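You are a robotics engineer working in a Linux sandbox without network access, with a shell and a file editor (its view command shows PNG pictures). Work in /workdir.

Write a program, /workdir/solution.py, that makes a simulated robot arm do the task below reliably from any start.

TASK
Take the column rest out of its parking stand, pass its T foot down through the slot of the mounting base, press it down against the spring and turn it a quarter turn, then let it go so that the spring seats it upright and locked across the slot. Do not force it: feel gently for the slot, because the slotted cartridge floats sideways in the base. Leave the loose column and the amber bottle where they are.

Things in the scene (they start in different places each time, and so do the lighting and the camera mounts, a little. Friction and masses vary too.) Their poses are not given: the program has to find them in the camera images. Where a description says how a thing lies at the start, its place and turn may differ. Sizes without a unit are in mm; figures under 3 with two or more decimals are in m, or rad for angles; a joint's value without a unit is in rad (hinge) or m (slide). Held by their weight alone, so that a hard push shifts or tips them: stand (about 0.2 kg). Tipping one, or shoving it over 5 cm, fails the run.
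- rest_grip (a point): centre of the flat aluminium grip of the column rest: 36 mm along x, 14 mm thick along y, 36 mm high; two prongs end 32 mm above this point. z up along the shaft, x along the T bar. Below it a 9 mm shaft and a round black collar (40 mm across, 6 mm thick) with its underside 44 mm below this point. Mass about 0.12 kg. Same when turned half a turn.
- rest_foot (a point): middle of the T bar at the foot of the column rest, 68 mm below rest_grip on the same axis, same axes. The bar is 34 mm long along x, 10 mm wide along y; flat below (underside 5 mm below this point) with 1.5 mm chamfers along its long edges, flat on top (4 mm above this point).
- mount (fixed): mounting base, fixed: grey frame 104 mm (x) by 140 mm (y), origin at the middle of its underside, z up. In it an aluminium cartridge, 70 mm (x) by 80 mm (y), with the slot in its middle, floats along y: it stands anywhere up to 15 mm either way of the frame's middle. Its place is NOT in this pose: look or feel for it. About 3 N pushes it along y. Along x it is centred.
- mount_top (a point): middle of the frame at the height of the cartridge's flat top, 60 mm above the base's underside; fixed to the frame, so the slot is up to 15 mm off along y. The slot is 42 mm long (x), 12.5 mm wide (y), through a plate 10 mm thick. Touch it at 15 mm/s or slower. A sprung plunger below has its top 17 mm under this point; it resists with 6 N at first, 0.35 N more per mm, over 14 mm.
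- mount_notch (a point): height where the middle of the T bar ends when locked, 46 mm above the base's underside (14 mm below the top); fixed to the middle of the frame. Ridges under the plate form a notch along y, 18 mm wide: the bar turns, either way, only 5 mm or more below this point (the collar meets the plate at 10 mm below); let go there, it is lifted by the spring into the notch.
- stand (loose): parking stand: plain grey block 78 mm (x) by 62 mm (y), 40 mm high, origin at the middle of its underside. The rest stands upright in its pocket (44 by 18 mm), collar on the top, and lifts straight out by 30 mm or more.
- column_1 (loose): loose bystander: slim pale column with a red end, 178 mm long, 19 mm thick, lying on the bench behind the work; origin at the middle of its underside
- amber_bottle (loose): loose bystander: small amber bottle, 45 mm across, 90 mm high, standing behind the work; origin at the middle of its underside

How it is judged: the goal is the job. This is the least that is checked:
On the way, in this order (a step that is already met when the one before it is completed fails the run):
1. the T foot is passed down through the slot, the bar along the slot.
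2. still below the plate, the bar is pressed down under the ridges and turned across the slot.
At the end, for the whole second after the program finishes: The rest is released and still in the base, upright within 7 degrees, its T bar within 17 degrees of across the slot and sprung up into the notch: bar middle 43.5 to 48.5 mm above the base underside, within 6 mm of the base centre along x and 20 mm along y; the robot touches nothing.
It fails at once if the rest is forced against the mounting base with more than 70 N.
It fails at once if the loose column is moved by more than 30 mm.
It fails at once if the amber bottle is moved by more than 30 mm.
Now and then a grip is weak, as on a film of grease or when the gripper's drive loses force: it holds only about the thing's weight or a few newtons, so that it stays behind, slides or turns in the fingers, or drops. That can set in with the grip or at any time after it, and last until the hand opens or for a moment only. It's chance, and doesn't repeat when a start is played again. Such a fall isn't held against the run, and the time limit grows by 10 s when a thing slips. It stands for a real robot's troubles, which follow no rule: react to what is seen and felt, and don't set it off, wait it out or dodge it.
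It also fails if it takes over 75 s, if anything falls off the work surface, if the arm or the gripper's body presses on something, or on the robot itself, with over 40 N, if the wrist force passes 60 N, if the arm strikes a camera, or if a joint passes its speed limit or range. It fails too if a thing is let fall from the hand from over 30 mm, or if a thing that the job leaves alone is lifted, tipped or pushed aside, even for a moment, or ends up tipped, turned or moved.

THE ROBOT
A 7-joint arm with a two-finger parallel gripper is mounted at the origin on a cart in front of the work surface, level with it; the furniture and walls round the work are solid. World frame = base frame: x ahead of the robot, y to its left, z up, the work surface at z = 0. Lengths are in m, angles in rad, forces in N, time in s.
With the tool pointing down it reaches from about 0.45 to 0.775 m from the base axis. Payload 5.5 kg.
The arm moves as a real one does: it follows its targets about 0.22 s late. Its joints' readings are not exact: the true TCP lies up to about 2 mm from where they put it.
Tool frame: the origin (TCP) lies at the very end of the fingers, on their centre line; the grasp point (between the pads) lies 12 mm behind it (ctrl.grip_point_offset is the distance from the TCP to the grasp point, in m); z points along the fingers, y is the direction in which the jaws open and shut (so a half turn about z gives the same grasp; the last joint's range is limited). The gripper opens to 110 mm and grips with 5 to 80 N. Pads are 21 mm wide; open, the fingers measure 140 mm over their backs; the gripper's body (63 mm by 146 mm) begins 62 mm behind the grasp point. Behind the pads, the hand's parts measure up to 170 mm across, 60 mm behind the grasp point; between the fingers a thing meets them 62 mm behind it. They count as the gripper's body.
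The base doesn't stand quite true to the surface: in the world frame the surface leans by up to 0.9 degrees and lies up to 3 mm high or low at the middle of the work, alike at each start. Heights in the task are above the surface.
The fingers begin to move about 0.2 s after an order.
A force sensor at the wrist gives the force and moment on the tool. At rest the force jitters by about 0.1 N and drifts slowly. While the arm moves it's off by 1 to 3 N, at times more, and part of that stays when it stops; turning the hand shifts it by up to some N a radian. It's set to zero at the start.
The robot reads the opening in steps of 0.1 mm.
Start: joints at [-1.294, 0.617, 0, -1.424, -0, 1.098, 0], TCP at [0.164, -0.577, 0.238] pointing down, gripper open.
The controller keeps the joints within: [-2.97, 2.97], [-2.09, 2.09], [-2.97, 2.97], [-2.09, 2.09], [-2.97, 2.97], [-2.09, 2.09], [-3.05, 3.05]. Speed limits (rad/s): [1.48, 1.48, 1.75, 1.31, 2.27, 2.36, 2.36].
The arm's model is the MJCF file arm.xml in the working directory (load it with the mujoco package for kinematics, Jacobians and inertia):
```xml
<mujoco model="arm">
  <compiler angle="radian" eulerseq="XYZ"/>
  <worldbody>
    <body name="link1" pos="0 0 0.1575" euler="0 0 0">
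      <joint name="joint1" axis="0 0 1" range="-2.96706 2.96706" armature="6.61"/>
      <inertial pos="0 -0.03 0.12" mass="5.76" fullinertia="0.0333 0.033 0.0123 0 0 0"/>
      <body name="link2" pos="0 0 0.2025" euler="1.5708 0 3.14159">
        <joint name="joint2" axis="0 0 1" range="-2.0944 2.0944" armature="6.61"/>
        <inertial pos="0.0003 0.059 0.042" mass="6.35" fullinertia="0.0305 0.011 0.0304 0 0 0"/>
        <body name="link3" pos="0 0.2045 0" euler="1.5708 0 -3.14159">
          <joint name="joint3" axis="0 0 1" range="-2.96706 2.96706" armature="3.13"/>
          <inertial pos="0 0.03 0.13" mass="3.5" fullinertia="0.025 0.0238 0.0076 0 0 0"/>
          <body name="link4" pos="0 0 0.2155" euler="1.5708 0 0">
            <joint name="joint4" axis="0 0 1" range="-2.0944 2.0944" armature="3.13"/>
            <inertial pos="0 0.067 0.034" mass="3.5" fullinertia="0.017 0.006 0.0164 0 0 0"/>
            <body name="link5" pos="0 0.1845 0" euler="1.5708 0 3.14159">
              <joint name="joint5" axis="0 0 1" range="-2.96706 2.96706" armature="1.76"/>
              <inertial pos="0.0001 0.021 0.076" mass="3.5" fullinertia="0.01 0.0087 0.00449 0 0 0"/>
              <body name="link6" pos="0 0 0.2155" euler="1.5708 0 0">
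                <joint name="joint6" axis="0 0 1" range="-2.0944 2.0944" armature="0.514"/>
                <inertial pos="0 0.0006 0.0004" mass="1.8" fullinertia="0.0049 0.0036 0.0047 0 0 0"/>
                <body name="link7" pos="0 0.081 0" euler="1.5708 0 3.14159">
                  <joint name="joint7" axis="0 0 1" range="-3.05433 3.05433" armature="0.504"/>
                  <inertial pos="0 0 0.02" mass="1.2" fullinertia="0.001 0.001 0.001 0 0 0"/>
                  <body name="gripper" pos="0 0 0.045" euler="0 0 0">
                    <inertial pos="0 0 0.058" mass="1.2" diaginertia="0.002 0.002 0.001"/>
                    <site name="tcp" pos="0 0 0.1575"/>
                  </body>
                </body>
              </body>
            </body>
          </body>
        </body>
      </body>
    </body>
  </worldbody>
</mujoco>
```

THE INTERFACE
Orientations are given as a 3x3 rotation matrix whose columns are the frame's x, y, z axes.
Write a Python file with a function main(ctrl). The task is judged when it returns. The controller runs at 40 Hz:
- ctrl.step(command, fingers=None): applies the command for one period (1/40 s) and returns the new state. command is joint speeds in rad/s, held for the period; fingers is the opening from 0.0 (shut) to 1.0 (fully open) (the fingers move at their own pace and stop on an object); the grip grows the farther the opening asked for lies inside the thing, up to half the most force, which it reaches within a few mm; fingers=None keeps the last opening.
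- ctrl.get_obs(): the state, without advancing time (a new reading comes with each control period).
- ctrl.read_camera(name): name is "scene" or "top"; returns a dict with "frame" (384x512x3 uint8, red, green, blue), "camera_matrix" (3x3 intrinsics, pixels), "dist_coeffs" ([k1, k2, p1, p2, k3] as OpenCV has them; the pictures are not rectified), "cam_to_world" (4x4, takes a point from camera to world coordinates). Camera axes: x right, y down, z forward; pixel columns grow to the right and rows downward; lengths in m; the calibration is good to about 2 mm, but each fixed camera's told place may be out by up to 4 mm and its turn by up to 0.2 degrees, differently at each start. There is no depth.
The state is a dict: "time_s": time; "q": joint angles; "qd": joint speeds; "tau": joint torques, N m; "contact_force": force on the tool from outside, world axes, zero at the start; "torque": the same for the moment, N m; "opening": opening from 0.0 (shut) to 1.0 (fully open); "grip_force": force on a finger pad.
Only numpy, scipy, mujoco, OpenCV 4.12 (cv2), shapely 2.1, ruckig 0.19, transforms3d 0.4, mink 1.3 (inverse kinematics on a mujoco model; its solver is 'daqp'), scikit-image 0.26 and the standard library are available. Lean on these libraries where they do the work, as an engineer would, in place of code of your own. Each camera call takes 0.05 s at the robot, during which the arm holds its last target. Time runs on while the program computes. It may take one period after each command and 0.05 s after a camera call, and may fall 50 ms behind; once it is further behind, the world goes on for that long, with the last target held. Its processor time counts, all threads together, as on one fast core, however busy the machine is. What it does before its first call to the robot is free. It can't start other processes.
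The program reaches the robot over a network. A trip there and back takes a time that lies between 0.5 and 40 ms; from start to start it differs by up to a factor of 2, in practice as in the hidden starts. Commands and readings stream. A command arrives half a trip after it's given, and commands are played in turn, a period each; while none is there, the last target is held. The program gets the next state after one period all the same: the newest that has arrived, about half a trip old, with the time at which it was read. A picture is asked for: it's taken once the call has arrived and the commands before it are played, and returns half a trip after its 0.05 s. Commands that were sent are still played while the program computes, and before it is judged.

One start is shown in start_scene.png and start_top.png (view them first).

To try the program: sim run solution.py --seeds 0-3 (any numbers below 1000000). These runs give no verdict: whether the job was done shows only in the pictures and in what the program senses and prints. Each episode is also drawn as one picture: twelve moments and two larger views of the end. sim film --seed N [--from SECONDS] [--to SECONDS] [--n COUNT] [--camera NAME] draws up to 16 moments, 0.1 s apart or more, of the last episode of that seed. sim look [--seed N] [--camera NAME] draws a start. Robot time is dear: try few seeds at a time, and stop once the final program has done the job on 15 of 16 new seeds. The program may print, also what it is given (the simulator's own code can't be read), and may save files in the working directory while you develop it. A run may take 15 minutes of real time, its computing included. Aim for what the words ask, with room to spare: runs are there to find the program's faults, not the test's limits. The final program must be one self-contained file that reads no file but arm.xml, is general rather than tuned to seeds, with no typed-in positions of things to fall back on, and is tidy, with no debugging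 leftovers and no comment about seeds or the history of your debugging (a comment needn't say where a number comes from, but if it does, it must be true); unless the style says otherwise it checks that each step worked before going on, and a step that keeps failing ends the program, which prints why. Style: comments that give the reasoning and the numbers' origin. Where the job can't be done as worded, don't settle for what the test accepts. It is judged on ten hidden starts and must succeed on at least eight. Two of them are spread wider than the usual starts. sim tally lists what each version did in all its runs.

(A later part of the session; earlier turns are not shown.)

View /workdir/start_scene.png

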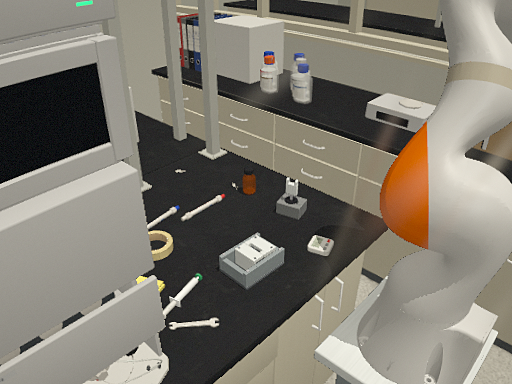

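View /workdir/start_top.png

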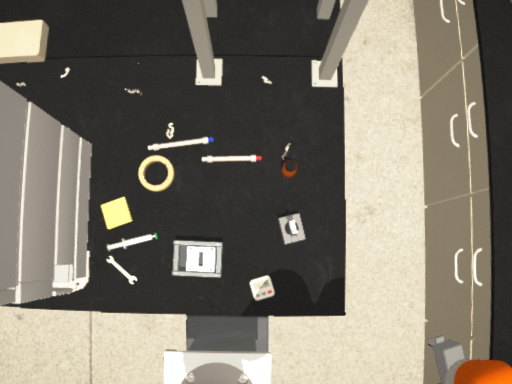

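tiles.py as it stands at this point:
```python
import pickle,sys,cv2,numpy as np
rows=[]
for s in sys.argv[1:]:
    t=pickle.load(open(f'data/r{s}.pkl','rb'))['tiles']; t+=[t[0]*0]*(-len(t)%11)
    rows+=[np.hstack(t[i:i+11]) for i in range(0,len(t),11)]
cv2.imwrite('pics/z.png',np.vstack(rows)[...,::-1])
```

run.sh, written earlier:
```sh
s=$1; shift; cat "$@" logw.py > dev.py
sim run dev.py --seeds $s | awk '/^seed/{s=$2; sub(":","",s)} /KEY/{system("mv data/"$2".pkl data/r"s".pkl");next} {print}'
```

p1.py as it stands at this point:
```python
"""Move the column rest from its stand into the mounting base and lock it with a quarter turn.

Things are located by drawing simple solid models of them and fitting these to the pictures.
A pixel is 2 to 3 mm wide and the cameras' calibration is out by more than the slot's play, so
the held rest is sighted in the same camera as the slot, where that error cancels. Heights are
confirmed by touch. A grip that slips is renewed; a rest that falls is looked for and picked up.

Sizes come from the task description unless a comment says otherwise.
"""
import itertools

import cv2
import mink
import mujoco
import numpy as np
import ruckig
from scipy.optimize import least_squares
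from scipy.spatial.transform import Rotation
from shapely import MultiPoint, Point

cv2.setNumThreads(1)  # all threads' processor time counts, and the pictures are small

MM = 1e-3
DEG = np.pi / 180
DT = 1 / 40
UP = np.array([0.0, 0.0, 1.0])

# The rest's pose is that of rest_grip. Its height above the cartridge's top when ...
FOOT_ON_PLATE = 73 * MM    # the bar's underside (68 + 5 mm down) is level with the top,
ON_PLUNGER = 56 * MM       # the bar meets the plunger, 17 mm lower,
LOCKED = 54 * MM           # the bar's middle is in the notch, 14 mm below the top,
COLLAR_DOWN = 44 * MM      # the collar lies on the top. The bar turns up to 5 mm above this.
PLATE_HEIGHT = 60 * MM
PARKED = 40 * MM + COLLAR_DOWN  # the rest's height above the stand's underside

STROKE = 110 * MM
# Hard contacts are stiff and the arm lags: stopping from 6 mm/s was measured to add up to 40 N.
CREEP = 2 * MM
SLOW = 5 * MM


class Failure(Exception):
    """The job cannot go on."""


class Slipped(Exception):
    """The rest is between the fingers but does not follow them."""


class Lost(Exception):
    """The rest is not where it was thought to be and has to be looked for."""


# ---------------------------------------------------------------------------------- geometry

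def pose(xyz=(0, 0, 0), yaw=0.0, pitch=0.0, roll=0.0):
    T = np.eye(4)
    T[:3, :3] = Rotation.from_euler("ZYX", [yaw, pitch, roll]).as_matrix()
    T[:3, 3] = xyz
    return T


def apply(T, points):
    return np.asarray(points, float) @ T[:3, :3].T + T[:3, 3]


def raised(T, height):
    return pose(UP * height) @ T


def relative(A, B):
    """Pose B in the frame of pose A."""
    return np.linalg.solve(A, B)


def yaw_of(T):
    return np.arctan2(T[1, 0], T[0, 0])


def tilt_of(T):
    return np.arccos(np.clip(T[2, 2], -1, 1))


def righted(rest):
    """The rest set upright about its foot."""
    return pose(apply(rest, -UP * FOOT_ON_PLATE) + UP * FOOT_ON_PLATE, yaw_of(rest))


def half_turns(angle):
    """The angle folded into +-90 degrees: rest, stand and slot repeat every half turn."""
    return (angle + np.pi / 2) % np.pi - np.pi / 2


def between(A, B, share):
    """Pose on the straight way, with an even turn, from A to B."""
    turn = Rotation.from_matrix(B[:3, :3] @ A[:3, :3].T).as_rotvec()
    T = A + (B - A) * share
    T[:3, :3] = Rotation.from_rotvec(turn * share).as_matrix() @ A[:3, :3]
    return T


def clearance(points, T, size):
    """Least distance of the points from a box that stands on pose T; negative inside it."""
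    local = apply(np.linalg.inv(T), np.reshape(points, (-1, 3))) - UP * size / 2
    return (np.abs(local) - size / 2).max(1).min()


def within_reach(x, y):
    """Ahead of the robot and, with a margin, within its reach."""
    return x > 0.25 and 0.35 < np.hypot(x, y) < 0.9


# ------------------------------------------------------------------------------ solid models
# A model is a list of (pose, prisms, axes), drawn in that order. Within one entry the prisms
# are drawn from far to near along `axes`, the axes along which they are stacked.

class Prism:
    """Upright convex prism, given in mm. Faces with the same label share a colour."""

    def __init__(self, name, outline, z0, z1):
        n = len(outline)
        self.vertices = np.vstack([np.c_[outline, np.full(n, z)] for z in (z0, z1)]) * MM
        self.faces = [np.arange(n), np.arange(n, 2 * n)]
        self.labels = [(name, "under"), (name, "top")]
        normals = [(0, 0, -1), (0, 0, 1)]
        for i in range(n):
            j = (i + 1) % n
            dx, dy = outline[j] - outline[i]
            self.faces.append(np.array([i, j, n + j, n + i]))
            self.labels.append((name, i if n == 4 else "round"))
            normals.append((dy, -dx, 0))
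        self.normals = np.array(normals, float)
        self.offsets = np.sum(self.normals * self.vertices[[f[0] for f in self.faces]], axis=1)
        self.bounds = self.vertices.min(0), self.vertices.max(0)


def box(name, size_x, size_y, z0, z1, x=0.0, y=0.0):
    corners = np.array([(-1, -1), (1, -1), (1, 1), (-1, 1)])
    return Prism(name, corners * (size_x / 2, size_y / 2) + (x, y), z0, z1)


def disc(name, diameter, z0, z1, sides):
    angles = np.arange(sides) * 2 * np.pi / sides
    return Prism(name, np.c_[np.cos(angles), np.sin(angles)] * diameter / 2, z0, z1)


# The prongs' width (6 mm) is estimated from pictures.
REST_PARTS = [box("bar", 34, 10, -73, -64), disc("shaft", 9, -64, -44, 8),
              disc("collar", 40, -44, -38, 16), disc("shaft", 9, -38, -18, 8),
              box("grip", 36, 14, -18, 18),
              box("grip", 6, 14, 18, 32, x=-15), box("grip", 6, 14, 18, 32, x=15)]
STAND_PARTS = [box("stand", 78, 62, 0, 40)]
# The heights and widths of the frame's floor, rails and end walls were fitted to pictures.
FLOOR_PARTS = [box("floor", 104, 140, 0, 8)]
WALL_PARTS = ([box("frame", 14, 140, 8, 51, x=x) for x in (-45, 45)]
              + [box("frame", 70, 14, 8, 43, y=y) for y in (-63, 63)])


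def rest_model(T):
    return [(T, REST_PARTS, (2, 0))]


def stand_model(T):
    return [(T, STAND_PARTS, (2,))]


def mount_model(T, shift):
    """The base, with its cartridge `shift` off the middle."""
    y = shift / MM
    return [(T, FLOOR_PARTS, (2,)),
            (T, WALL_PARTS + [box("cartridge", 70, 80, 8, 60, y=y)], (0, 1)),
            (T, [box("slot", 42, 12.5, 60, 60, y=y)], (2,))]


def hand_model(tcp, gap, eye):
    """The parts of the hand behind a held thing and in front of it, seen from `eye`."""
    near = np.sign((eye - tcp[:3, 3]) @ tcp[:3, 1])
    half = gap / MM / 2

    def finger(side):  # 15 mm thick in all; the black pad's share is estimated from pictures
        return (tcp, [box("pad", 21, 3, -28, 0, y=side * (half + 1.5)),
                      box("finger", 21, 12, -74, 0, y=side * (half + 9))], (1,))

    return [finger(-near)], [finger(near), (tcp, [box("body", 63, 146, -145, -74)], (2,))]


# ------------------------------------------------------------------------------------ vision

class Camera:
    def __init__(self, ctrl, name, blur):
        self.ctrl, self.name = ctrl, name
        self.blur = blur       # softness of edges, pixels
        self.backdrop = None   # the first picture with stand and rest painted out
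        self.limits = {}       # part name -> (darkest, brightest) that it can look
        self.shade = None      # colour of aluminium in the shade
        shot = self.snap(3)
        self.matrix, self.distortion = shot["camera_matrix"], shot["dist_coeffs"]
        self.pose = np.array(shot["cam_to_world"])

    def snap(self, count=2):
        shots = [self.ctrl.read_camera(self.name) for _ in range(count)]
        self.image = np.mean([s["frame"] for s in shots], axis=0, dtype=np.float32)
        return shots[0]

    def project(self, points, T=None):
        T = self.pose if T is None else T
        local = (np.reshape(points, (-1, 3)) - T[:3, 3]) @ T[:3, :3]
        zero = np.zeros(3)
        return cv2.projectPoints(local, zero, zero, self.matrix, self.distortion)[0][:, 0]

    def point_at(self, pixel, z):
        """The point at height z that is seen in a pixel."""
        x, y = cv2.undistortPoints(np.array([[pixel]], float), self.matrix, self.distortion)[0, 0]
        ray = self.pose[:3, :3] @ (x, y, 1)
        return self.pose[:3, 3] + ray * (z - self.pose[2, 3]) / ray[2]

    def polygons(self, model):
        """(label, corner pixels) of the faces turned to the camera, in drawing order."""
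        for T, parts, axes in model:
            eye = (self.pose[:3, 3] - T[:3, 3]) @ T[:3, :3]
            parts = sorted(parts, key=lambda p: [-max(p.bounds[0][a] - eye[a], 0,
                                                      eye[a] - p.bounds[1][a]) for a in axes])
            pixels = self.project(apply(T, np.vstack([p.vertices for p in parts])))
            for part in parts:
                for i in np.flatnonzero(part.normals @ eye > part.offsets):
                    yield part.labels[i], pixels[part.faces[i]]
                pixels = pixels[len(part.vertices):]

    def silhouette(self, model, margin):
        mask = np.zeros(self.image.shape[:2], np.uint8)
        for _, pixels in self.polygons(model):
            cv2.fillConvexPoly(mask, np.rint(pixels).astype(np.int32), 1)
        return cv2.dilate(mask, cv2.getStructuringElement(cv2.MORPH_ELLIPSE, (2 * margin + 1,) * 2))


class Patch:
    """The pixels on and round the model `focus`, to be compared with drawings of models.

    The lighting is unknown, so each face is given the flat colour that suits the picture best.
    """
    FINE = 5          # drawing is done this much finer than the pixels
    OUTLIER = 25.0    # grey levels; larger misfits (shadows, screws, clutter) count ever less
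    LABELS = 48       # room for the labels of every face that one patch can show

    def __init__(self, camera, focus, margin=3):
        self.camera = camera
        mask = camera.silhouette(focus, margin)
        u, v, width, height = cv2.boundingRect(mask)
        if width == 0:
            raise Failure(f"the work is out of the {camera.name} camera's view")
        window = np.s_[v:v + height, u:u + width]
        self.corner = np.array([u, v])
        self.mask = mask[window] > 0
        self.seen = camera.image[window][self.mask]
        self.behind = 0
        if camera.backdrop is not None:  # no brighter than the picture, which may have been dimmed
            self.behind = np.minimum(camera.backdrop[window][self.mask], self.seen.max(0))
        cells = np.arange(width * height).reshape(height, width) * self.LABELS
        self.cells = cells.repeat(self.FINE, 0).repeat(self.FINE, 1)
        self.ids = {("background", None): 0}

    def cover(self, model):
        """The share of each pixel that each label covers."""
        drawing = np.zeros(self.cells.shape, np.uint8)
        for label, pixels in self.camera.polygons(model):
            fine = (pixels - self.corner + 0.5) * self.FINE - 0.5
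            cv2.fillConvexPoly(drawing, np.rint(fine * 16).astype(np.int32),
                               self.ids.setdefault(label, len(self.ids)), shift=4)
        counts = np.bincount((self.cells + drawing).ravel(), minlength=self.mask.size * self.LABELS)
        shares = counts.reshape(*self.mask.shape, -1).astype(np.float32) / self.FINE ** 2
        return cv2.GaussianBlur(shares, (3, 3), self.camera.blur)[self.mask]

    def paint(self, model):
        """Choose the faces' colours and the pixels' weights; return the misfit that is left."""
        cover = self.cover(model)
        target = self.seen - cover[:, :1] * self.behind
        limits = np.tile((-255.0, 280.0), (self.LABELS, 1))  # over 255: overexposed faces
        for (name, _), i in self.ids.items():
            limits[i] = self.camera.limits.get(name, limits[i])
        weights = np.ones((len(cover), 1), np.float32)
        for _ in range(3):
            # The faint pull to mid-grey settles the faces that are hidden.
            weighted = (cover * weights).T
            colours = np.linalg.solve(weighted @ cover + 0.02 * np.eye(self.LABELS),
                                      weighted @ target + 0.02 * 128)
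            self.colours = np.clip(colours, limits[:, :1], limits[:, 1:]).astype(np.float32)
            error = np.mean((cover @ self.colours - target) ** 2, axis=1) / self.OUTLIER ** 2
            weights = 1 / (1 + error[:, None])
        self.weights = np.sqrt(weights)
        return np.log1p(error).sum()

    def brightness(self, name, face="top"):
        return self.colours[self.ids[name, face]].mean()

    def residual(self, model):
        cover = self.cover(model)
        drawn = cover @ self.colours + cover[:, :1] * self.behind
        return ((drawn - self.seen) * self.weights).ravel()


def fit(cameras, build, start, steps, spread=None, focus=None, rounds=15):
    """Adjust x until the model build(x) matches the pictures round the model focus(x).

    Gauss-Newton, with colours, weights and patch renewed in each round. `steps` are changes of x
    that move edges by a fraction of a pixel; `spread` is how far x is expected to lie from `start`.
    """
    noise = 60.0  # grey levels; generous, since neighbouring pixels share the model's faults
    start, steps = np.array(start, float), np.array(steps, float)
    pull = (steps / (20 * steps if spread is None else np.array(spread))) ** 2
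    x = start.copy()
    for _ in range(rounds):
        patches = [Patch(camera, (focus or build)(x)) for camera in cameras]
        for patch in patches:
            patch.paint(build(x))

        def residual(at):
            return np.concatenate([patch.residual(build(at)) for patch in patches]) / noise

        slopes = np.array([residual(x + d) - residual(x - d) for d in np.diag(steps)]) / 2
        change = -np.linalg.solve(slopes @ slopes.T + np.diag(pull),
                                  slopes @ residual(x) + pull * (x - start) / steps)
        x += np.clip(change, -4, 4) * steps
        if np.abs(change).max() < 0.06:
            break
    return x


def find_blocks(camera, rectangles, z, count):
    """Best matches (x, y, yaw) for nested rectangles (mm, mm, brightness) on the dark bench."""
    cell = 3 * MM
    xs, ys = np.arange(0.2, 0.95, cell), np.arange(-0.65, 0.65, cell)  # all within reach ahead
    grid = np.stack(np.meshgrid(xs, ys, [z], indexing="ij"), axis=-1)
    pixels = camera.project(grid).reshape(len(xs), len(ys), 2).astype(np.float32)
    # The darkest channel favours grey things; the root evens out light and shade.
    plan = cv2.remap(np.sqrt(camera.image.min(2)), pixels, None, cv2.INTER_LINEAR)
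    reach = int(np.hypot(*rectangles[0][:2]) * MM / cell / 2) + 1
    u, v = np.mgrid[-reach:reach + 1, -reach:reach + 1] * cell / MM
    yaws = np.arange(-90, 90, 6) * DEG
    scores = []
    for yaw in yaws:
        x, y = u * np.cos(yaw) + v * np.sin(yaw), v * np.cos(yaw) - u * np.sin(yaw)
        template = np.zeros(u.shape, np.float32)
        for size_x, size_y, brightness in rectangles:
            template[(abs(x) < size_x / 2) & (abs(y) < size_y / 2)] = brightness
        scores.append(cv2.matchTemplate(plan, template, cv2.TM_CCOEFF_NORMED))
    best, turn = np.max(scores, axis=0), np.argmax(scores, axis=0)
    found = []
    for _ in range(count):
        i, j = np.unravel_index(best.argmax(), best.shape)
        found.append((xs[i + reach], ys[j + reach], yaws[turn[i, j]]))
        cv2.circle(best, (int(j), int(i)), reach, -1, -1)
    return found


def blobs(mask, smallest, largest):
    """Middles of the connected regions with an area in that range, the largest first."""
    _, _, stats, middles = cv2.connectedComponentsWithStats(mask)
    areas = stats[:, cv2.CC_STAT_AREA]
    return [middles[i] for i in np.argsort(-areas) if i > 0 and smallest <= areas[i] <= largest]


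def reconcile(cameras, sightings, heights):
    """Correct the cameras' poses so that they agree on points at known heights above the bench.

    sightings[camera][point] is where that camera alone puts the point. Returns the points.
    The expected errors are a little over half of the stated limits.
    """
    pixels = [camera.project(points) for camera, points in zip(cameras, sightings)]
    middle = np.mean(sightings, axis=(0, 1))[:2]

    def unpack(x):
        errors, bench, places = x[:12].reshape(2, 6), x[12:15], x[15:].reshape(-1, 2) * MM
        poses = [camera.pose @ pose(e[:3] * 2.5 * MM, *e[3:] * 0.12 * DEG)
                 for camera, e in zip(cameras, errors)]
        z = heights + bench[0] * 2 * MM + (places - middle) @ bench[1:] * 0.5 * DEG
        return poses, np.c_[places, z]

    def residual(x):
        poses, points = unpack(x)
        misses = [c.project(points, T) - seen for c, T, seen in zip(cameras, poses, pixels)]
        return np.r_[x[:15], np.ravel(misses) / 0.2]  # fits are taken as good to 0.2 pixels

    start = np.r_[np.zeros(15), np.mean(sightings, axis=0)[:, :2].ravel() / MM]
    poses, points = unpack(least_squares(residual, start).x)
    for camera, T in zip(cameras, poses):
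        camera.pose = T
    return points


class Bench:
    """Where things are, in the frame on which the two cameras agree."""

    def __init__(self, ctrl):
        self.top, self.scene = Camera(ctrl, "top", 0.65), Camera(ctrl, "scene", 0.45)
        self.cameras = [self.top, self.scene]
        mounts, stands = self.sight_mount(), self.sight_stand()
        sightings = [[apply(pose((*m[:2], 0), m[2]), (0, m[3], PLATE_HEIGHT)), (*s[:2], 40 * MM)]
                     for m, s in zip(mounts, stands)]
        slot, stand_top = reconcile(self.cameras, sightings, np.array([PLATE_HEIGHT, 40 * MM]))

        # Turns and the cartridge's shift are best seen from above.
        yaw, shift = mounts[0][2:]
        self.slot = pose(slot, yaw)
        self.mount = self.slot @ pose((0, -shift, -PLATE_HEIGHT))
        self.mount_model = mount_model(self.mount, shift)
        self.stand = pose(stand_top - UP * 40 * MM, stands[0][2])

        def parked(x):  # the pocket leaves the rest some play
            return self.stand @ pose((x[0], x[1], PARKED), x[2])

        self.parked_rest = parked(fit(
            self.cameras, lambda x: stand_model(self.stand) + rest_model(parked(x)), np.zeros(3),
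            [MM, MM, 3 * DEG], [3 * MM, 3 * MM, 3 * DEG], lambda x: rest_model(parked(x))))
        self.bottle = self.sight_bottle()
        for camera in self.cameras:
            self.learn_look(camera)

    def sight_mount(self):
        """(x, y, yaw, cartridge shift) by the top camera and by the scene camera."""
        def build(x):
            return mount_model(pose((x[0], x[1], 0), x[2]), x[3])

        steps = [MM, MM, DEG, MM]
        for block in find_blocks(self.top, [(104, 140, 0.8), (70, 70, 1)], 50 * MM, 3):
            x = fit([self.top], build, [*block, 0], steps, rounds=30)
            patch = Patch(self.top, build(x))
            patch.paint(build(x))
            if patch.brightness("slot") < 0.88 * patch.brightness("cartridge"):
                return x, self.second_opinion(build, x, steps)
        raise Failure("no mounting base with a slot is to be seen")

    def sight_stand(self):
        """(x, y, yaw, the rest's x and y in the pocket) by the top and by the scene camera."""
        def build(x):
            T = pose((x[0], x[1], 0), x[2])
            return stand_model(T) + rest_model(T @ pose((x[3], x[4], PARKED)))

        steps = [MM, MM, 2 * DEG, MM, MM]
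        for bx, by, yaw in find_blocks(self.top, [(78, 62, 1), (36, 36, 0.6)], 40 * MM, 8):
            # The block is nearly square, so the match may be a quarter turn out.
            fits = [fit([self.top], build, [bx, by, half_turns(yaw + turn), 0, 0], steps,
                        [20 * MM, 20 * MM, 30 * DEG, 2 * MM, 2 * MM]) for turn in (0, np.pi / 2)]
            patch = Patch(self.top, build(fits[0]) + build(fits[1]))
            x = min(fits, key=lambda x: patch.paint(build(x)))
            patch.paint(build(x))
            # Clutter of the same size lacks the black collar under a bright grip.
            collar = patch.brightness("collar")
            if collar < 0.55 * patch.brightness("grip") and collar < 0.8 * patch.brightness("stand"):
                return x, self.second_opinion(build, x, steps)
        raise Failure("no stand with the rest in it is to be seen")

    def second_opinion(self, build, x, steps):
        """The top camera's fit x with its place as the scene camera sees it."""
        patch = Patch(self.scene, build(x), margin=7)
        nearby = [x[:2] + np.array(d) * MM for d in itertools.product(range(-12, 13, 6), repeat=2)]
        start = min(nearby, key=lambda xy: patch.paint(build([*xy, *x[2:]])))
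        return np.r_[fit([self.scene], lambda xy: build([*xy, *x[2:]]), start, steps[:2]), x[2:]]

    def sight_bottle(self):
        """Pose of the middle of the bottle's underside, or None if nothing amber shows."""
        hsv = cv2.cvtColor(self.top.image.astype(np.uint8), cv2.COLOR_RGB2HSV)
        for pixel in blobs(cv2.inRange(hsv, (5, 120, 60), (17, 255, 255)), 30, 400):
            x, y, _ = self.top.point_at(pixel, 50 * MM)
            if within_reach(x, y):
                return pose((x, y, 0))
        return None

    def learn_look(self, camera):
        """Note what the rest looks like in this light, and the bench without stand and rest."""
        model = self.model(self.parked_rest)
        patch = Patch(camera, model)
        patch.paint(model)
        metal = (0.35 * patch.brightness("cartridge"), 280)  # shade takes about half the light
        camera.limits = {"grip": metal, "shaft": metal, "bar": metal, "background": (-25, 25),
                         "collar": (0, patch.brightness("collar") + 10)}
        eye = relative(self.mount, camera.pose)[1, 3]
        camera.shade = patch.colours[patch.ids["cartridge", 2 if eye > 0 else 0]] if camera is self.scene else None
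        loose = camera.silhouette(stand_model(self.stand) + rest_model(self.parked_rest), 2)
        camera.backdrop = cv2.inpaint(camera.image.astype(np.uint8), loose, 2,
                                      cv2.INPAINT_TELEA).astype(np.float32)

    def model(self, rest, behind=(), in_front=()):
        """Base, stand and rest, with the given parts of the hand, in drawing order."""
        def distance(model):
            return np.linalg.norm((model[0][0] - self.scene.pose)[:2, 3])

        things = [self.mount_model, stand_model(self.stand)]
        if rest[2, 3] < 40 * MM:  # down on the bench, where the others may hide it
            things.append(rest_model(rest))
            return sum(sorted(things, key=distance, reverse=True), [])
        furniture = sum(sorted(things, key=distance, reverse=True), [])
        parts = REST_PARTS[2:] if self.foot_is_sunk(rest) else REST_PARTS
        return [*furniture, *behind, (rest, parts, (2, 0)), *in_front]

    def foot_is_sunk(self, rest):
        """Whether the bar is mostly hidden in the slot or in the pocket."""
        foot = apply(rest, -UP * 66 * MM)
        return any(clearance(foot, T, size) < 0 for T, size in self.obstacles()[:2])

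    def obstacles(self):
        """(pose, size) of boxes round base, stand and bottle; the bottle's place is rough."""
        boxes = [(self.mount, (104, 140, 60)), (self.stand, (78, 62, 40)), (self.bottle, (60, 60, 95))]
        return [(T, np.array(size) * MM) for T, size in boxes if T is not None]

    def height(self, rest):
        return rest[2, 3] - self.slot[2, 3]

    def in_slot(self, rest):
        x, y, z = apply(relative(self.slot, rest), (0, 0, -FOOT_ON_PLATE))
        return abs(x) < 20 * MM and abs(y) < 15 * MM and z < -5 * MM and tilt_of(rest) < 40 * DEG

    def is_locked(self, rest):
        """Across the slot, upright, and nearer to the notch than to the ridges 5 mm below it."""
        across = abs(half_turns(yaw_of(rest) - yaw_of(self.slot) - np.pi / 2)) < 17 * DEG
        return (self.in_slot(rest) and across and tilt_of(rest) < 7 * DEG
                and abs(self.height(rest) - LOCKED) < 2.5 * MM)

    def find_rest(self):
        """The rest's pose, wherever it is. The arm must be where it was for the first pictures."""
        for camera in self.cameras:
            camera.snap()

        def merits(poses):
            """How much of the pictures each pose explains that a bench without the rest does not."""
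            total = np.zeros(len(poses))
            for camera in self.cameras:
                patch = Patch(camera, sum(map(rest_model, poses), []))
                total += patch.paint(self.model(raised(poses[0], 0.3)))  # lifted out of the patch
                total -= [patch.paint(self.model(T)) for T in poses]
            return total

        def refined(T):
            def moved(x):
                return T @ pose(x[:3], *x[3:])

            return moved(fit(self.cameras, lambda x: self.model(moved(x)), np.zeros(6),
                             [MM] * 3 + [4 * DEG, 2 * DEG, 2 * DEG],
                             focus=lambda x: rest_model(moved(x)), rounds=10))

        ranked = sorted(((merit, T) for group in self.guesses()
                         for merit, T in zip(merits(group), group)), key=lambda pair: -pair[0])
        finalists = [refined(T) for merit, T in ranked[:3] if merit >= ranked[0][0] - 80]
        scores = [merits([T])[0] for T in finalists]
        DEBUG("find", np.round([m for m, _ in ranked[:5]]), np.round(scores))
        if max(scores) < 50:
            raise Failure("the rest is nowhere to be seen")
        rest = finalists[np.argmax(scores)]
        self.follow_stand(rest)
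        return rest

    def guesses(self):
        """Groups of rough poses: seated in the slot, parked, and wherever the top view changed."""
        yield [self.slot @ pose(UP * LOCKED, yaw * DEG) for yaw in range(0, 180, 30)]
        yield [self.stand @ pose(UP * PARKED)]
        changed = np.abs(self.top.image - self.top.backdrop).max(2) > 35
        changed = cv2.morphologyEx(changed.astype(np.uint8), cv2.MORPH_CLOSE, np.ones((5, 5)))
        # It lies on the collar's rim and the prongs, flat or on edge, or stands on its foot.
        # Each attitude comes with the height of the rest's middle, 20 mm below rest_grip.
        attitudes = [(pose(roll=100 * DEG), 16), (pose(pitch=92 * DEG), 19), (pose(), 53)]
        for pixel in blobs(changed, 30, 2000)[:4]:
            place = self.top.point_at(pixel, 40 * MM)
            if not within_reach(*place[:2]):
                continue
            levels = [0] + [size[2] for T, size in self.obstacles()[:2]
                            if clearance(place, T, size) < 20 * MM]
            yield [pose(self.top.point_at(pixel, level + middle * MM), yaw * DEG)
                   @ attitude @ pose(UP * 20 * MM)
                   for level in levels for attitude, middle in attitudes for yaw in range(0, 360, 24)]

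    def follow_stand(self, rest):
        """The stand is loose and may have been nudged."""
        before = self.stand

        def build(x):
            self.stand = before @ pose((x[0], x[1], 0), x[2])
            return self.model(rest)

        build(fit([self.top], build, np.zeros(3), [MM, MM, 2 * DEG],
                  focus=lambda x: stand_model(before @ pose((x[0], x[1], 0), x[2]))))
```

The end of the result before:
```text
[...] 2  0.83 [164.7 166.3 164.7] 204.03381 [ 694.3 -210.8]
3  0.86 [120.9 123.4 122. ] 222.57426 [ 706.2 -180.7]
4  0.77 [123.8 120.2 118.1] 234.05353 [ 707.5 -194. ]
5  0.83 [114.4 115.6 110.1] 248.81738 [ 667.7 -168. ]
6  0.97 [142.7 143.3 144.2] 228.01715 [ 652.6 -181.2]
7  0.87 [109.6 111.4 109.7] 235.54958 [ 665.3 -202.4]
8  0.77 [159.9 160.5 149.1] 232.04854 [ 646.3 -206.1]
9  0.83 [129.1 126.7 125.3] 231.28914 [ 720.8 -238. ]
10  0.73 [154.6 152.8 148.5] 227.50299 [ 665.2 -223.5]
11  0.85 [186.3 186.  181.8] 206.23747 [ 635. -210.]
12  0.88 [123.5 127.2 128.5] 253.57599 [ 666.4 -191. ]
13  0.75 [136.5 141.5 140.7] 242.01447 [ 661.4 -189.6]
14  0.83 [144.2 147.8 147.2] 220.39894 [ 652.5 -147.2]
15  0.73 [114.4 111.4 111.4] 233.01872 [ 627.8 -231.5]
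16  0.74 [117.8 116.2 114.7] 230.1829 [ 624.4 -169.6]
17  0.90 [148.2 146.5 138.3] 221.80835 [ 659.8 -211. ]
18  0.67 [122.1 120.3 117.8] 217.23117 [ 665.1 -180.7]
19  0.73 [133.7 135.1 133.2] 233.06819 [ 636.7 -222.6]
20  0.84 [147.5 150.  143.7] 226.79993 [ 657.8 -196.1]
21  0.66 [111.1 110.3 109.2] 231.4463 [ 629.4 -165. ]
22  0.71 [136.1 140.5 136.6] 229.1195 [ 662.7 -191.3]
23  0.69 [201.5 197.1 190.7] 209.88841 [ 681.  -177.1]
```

```bash
cd /workdir; python - <<'E'
s=open('p1.py').read()
a=s.index("        eye = relative(self.mount"); b=s.index("        loose = camera.sil")
s=s[:a]+s[b:]
s=s.replace('''        metal = (0.35 * patch.brightness("cartridge"), 280)  # shade takes about half the light
''','''        camera.shade = 0.5 * patch.brightness("cartridge")  # shade takes up to half the light
        metal = (0.7 * camera.shade, 280)
''').replace("colour of aluminium","brightness of aluminium")
open('p1.py','w').write(s)
E
time sh run.sh 6-13 p1.py p2.py dbg.py; python tiles.py 6 8 9 11 12 13
```

View /workdir/pics/z.png

```text
seed 6: ran (43.28 s, 3.09 s of it while the program computed)
  peaks (forces smoothed over 0.04 s; joint_speed as a share of its limit): {'wrist_N': 20.05, 'joint_speed': 0.63}
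  printed:
    sight t=6.1 [ 1.2 -1.1  0. ] 
    sight t=7.0 [ 0.1 -0.1  0. ] [ 0.2 -0.  -0.   0.1 -0.2  0. ] 1 
    sight t=9.8 [ 1.  -1.7  0.1] [ 1.5 -1.4  0.1  0.7 -0.3 -0.3] 6 
    sight t=11.3 [ 0.7 -0.1  0. ] [ 0.6  0.   0.   0.7 -0.9 -0.8] 0 
    insert True [0. 0. 0.] [ 0.7 -1.3 10.2] -1.8
    sight t=14.7 [-1.   0.1 -0. ] 
    insert True [0. 0. 0.] [ 0.3 -0.9  9.2] -0.0
    sight t=16.8 [ 0.6  0.4 -0. ] 
    insert True [0. 3. 0.] [ 0.1 -0.3  7. ] 1.5
    sight t=18.3 [ 0.  -0.8  0. ] 
    insert False [ 0. -3.  0.] [-0.3 -0.2 -0.1] -6.0
    sight t=22.3 [ 0.  0. -0.] [ 0.3  0.1 -0.   0.6 -0.5  0. ] 5 
    press True -0.1 [-2.7 -0.7 17.9 -0.   0.6  0. ]
    sight t=29.1 [ 0.  -0.  -0.1] [ 0.5  0.2 -0.   0.4 -0.1  0. ] -0 
    sight t=30.9 [ 0.2  0.7 -0. ] 
    turn [ 0.4 -2.3 46.1] [ 1.4  1.3  9.6  0.1  0.  -0.1]
    sight t=32.6 [-0.  -0.1  0. ] 
    turn [ 0.2 -3.1 46.2] [ 3.6  2.2  9.5  0.1  0.  -0.1]
    sight t=34.4 [-0.1 -0.3  0. ] 
    turn [ 0.  -3.3 46.2] [ 5.9  1.1  9.5  0.1  0.  -0.1]
    release 9.212924348116324 [ 5.3  0.5  7.   0.   0.1 -0.1]
    find [959. 780. 700. 651. 621.] [1215.]
    found t=40.7 [ -2.1   0.5 -14. ] [3.6 1. ]
    done: the rest is seen upright and locked across the slot
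seed 7: ran (37.55 s, 3.07 s of it while the program computed)
  peaks (forces smoothed over 0.04 s; joint_speed as a share of its limit): {'wrist_N': 16.95, 'joint_speed': 0.6}
  printed:
    sight t=6.1 [-0.4  1.3 -0.1] 
    sight t=7.0 [ 0.1 -0.3  0.1] [-0.3 -0.6  0.1 -0.3 -0.5 -0. ] 0 
    sight t=9.8 [ 0.4 -1.9  0.1] [-0.4 -1.5  0.  -1.  -0.4  0.2] 7 
    sight t=11.2 [ 0.6 -0.3  0. ] [-0.5  0.2 -0.1 -1.1 -0.5  0.2] 7 
    insert False [0. 0. 0.] [-0.5 -1.4  0.2] -6.0
    sight t=15.8 [-0.1  0.1 -0. ] [-0.5  0.1 -0.1 -0.9  0.1 -0. ] 6 
    press True -0.1 [-2.8 -1.3 15.7 -0.3  0.5  0. ]
    sight t=22.6 [ 0.   0.1 -0. ] [-0.5  0.1 -0.1 -1.1  0.   0. ] 5 
    sight t=24.4 [-0.4  0.4 -0.1] 
    turn [-0.1  0.4 46.2] [-1.3 -3.6  9.7 -0.7 -0.1 -0. ]
    sight t=26.1 [ 0.1  0.6 -0. ] 
    turn [ 0.3  0.6 46.2] [-2.3 -4.5  9.3 -0.7 -0.  -0.1]
    sight t=27.9 [-0.9  0.  -0. ] 
    turn [-0.7  0.1 46.2] [-2.6 -3.9  9.7 -0.3  0.1 -0. ]
    release 9.537819656799716 [-4.2 -4.   7.2 -0.3  0.4 -0. ]
    find [1203. 1146. 1054. 1004.  932.] [1312. 1291.]
    found t=34.8 [ -1.9   2.9 -14.5] [3.1 0.8]
    done: the rest is seen upright and locked across the slot
seed 8: ran (38.91 s, 3.02 s of it while the program computed)
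  peaks (forces smoothed over 0.04 s; joint_speed as a share of its limit): {'wrist_N': 16.42, 'joint_speed': 0.63}
  printed:
    sight t=5.7 [ 0.2 -0.2 -0. ] 
    sight t=6.7 [-0.1 -0.   0. ] [ 0.1 -0.2  0.  -0.1  0.2 -0. ] -0 
    sight t=9.6 [ 1.4 -0.3  0.1] [ 2.6 -1.7  0.1 -0.3  1.6 -0.1] 3 
    sight t=11.0 [ 0.6 -0.8  0. ] [ 0.8 -1.6  0.1 -0.9  1.   0.4] 2 
    insert True [0. 0. 0.] [ 0.8 -2.6  3.7] -0.4
    insert False [ 0.  -1.5  0. ] [-0.3 -0.   0.3] -6.0
    sight t=17.7 [ 0.1 -0.   0. ] [ 0.6 -0.2  0.  -0.1  0.6  0. ] -0 
    press True 0.6 [-3.1 -1.1 16.3 -0.1  0.5 -0. ]
    sight t=24.2 [0.7 0.1 0. ] [ 0.8 -0.6  0.  -0.5  0.2 -0. ] 1 
    sight t=26.1 [-0.  -1.1  0.1] 
    turn [-0.3 -2.9 46.3] [-2.5 -2.5  9.8  0.  -0.1  0. ]
    sight t=27.9 [-0.1 -0.6  0. ] 
    turn [-0.2 -2.4 46.3] [-5.2 -4.1  9.9 -0.  -0.   0. ]
    sight t=29.6 [-0.4 -0.3 -0. ] 
    turn [-0.5 -1.9 46.2] [-8.3 -3.6  9.5  0.  -0.  -0. ]
    release 9.846170093368482 [-7.2 -3.8  7.6 -0.  -0.2 -0.1]
    find [1038.  888.  788.  674.  666.] [1152.]
    found t=36.4 [ -0.6  -0.9 -15.6] [2.1 0.9]
    done: the rest is seen upright and locked across the slot
seed 9: ran (36.88 s, 3.12 s of it while the program computed)
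  peaks (forces smoothed over 0.04 s; joint_speed as a share of its limit): {'wrist_N': 16.67, 'joint_speed': 0.69}
  printed:
    sight t=6.6 [-0.2  0.5 -0. ] 
    sight t=7.5 [ 0.5 -0.4  0.1] [ 0.2 -0.2  0.  -1.7 -0.4  0. ] 7 
    sight t=10.2 [-3.2  4.  -0.2] [ 1.  -0.6  0.  -0.2  5.4 -0.4] 21 SLIP
    sight t=11.5 [ 0.7 -0.2 -0. ] [ 0.7 -0.7  0.  -0.3  0.1 -0.1] 1 
    insert False [0. 0. 0.] [ 0.4  0.1 -0. ] -6.0
    sight t=16.2 [-0.1 -0.1 -0. ] [ 0.2 -0.1  0.   0.3 -0.3  0. ] 2 
    press True 0.6 [-3.3  0.2 15.4  0.   0.6  0. ]
    sight t=22.7 [-0.1  0.1 -0.1] [ 1.  -0.8  0.1 -0.   1.8  0. ] 2 
    sight t=24.6 [-0.2 -0.1 -0. ] 
    turn [ 0.   0.1 46.2] [ 1.7  0.8  9.2  0.4 -0.1 -0. ]
    sight t=26.3 [ 0.1 -0.1 -0.1] 
    turn [ 0.4 -0.1 46.2] [ 3.3 -0.3  9.3  0.3 -0.3 -0. ]
    sight t=28.0 [-0.6 -0.1 -0. ] 
    turn [-0.3  0.1 46.3] [ 3.9 -2.9  9.   0.1 -0.3 -0. ]
    release 8.897914268173327 [ 1.8 -3.4  7.1 -0.1  0.3 -0.1]
    find [1062.  828.  768.  637.  617.] [1021.]
    found t=34.4 [ -0.2   1.5 -14.1] [2.  0.6]
    done: the rest is seen upright and locked across the slot
seed 10: ran (37.67 s, 3.29 s of it while the program computed)
  peaks (forces smoothed over 0.04 s; joint_speed as a share of its limit): {'wrist_N': 17.52, 'joint_speed': 0.5}
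  printed:
    sight t=5.6 [ 1.   1.3 -0. ] 
    sight t=6.6 [0.1 0.  0. ] [ 0.  -0.1  0.  -0.3  1.2 -0. ] 1 
    sight t=9.4 [ 1.  -1.6  0.1] [-1.6 -1.6  0.  -2.  -0.6 -1.2] 26 
    sight t=10.8 [-0.  -0.6  0.1] [-1.5 -0.6 -0.1 -1.5 -0.4 -2.5] 20 
    insert False [0. 0. 0.] [-0.2  0.2 -0.3] -6.0
    sight t=15.5 [0.9 0.3 0.1] [-1.  -0.3 -0.1 -2.6 -0.2 -0. ] 24 
    press True -0.0 [-3.1 -0.9 16.6 -0.   0.5 -0. ]
    sight t=22.4 [-0.4  0.2 -0.1] [-1.8 -0.8 -0.1 -2.2  0.7 -0. ] 10 
    sight t=24.3 [ 0.1  0.6 -0.1] 
    turn [ 0.3  1.1 46.2] [ 1.6 -4.   9.4 -0.7 -0.1 -0. ]
    sight t=26.1 [ 0.1  0.7 -0.1] 
    turn [ 0.3  1.1 46.1] [ 2.7 -3.2  9.4 -0.6 -0.1 -0. ]
    sight t=27.8 [-1.5  1.  -0.1] 
    turn [-1.4  1.3 46.1] [ 3.6 -0.7  9.4 -0.3  0.  -0. ]
    release 9.35752596791168 [2.2 0.9 7.2 0.2 0.3 0. ]
    find [1056. 1002.  907.  870.  767.] [1274. 1104.]
    found t=34.8 [ -2.3   4.1 -14.2] [2.6 1.4]
    done: the rest is seen upright and locked across the slot
seed 11: ran (37.03 s, 3.3 s of it while the program computed)
  peaks (forces smoothed over 0.04 s; joint_speed as a share of its limit): {'wrist_N': 16.62, 'joint_speed': 0.65}
  printed:
    sight t=6.0 [ 0.1  2.6 -0.1] 
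    sight t=6.9 [-0.2 -0.1 -0. ] [-0.2 -0.4  0.1 -0.2  0.2 -0. ] 0 
    sight t=9.4 [-1.9 -3.3  0.1] [-2.6  0.5 -0.1  2.5 -6.4  3.3] -23 
    sight t=10.9 [ 0.8 -0.7  0. ] [-2.7 -0.2 -0.1 -2.6 -1.3 -0.1] 40 
    insert False [0. 0. 0.] [-0.3 -0.   0. ] -6.0
    sight t=15.6 [0.4 0.1 0. ] [-1.4 -0.8 -0.2 -3.3  0.  -0. ] 27 
    press True 1.2 [-3.3 -0.2 16.1 -0.   0.6 -0. ]
    sight t=21.9 [ 0.  -0.3 -0. ] [-2.8 -0.2 -0.  -2.8 -0.4  0. ] 17 
    sight t=23.8 [ 0.4  2.4 -0.1] 
    turn [ 0.1  2.1 46.2] [ 0.1 -1.9  9.2 -0.7 -0.1 -0. ]
    sight t=25.6 [-0.2  2.3 -0.1] 
    turn [-0.5  2.  46.2] [ 0.2 -0.4  9.3 -0.5 -0.1 -0. ]
    sight t=27.4 [-1.7  0.7 -0.1] 
    turn [-1.5  0.2 46.2] [-0.   3.3  9.2 -0.  -0.1  0. ]
    release 9.164991861583045 [-1.8  3.6  7.3  0.1  0.3  0. ]
    find [1238. 1149. 1043. 1011.  854.] [1341.]
    found t=34.4 [ -2.9   0.9 -14.3] [2.  0.4]
    done: the rest is seen upright and locked across the slot
seed 12: ran (37.55 s, 3.38 s of it while the program computed)
  peaks (forces smoothed over 0.04 s; joint_speed as a share of its limit): {'wrist_N': 19.41, 'joint_speed': 0.71}
  printed:
    sight t=6.5 [-1.6  0.4 -0. ] 
    sight t=7.5 [ 0.1  0.1 -0. ] [-0.  -0.4  0.1 -0.7  0.7  0. ] 3 
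    sight t=10.2 [ 0.4 -1.3  0.1] [ 0.3 -1.6  0.  -0.7  0.3  0.1] 6 
    sight t=11.6 [ 0.4 -0.4  0. ] [-0.3 -0.5  0.  -0.8  0.3 -1.2] 7 
    insert False [0. 0. 0.] [0.  0.  0.2] -6.0
    sight t=16.3 [ 0.4 -0.1  0. ] [ 0.1 -0.1  0.  -0.9  0.1 -0. ] 5 
    press True 0.7 [-2.4 -0.8 17.3 -0.1  0.6  0. ]
    sight t=22.8 [ 0.2 -0.4 -0.1] [-0.6 -0.1 -0.1 -0.9 -0.2 -0. ] 2 
    sight t=24.7 [ 0.1  0.  -0. ] 
    turn [ 0.3 -0.4 46.1] [ 1.3 -0.6  9.9 -0.1  0.   0. ]
    sight t=26.5 [-0.1  0.  -0.1] 
    turn [ 0.2 -0.5 46.1] [ 2.4 -3.3  9.4 -0.7 -0.   0. ]
    sight t=28.2 [-0.3 -0.6 -0.1] 
    turn [ 0.  -1.2 46. ] [ 2.4 -1.9  9.4 -0.8  0.1  0. ]
    release 8.733363082243743 [ 1.5 -1.8  6.2 -0.8  0.2 -0. ]
    find [959. 848. 754. 731. 672.] [1290.]
    found t=35.0 [ -1.5   3.9 -14.5] [1.7 1.5]
    done: the rest is seen upright and locked across the slot
seed 13: ran (52.34 s, 3.37 s of it while the program computed)
  peaks (forces smoothed over 0.04 s; joint_speed as a share of its limit): {'wrist_N': 18.35, 'joint_speed': 0.69}
  printed:
    sight t=6.2 [ 0.3 -0.2 -0.1] 
    sight t=7.1 [ 0.2 -0.3  0.1] [ 0.2 -0.6  0.2 -0.2 -0.2 -0. ] 1 
    sight t=9.6 [ 0.4 -1.3  0. ] [-0.7 -1.5  0.  -1.3 -0.  -0.9] 14 
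    sight t=11.0 [ 0.2 -0.3  0. ] [-0.4 -0.8 -0.  -1.1  0.3 -1.1] 15 
    insert False [0. 0. 0.] [-0.1  0.4  0. ] -6.0
    sight t=15.7 [ 0.2 -0.3  0.1] [-0.4 -0.5 -0.1 -1.4 -0.7 -0. ] 13 
    press False -3.5 [-0.4  0.2  7.2  0.   0.1  0. ]
    the rest did not follow the fingers: gripping again
    sight t=24.3 [-0.  -0.5  0.3] [ -0.5  -0.3  -0.1  -2.3 -15.3   0. ] 221 SLIP
    sight t=26.1 [-0.2 -0.3 -0. ] 
    press False -3.6 [ 0.  -0.2  0.9 -0.   0.  -0. ]
    the rest did not follow the fingers: gripping again
    sight t=32.0 [ 0.5 -0.   0.3] [  0.2   0.4  -0.3  -0.2 -16.6  -0. ] 220 SLIP
    sight t=33.9 [-0.5 -0.2 -0. ] 
    press True 0.1 [-2.9 -0.1 15.9  0.1  0.6  0. ]
    sight t=38.4 [-0.2  0.  -0. ] [ 0.   0.2 -0.1  0.7 -0.5  0. ] 6 
    sight t=40.3 [-0.1  0.1 -0. ] 
    turn [ 0.2 -0.8 46.2] [-0.9  0.7  8.2 -0.   0.   0.1]
    sight t=42.0 [ 0.1 -0.  -0.1] 
    turn [ 0.3 -0.9 46.2] [-2.4  2.4  7.9  0.   0.2  0.1]
    sight t=43.7 [ 0.1  0.4 -0. ] 
    turn [ 0.2 -0.5 46.2] [-2.4  4.4  7.7  0.1  0.3  0.1]
    release 7.652247746982779 [-1.9  5.   5.9  0.4  0.2  0.1]
    find [1151.  971.  814.  806.  764.] [1291.]
    found t=49.9 [ -1.    1.3 -14.8] [1.5 1.2]
    done: the rest is seen upright and locked across the slot
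seed 6 drawn, picture: /workdir/pics/film_41_6.png
seed 7 drawn, picture: /workdir/pics/film_41_7.png
seed 8 drawn, picture: /workdir/pics/film_41_8.png
seed 9 drawn, picture: /workdir/pics/film_41_9.png
seed 10 drawn, picture: /workdir/pics/film_41_10.png
seed 11 drawn, picture: /workdir/pics/film_41_11.png
seed 12 drawn, picture: /workdir/pics/film_41_12.png
seed 13 drawn, picture: /workdir/pics/film_41_13.png
8 run

real	1m56.787s
user	0m0.065s
sys	0m0.014s
```

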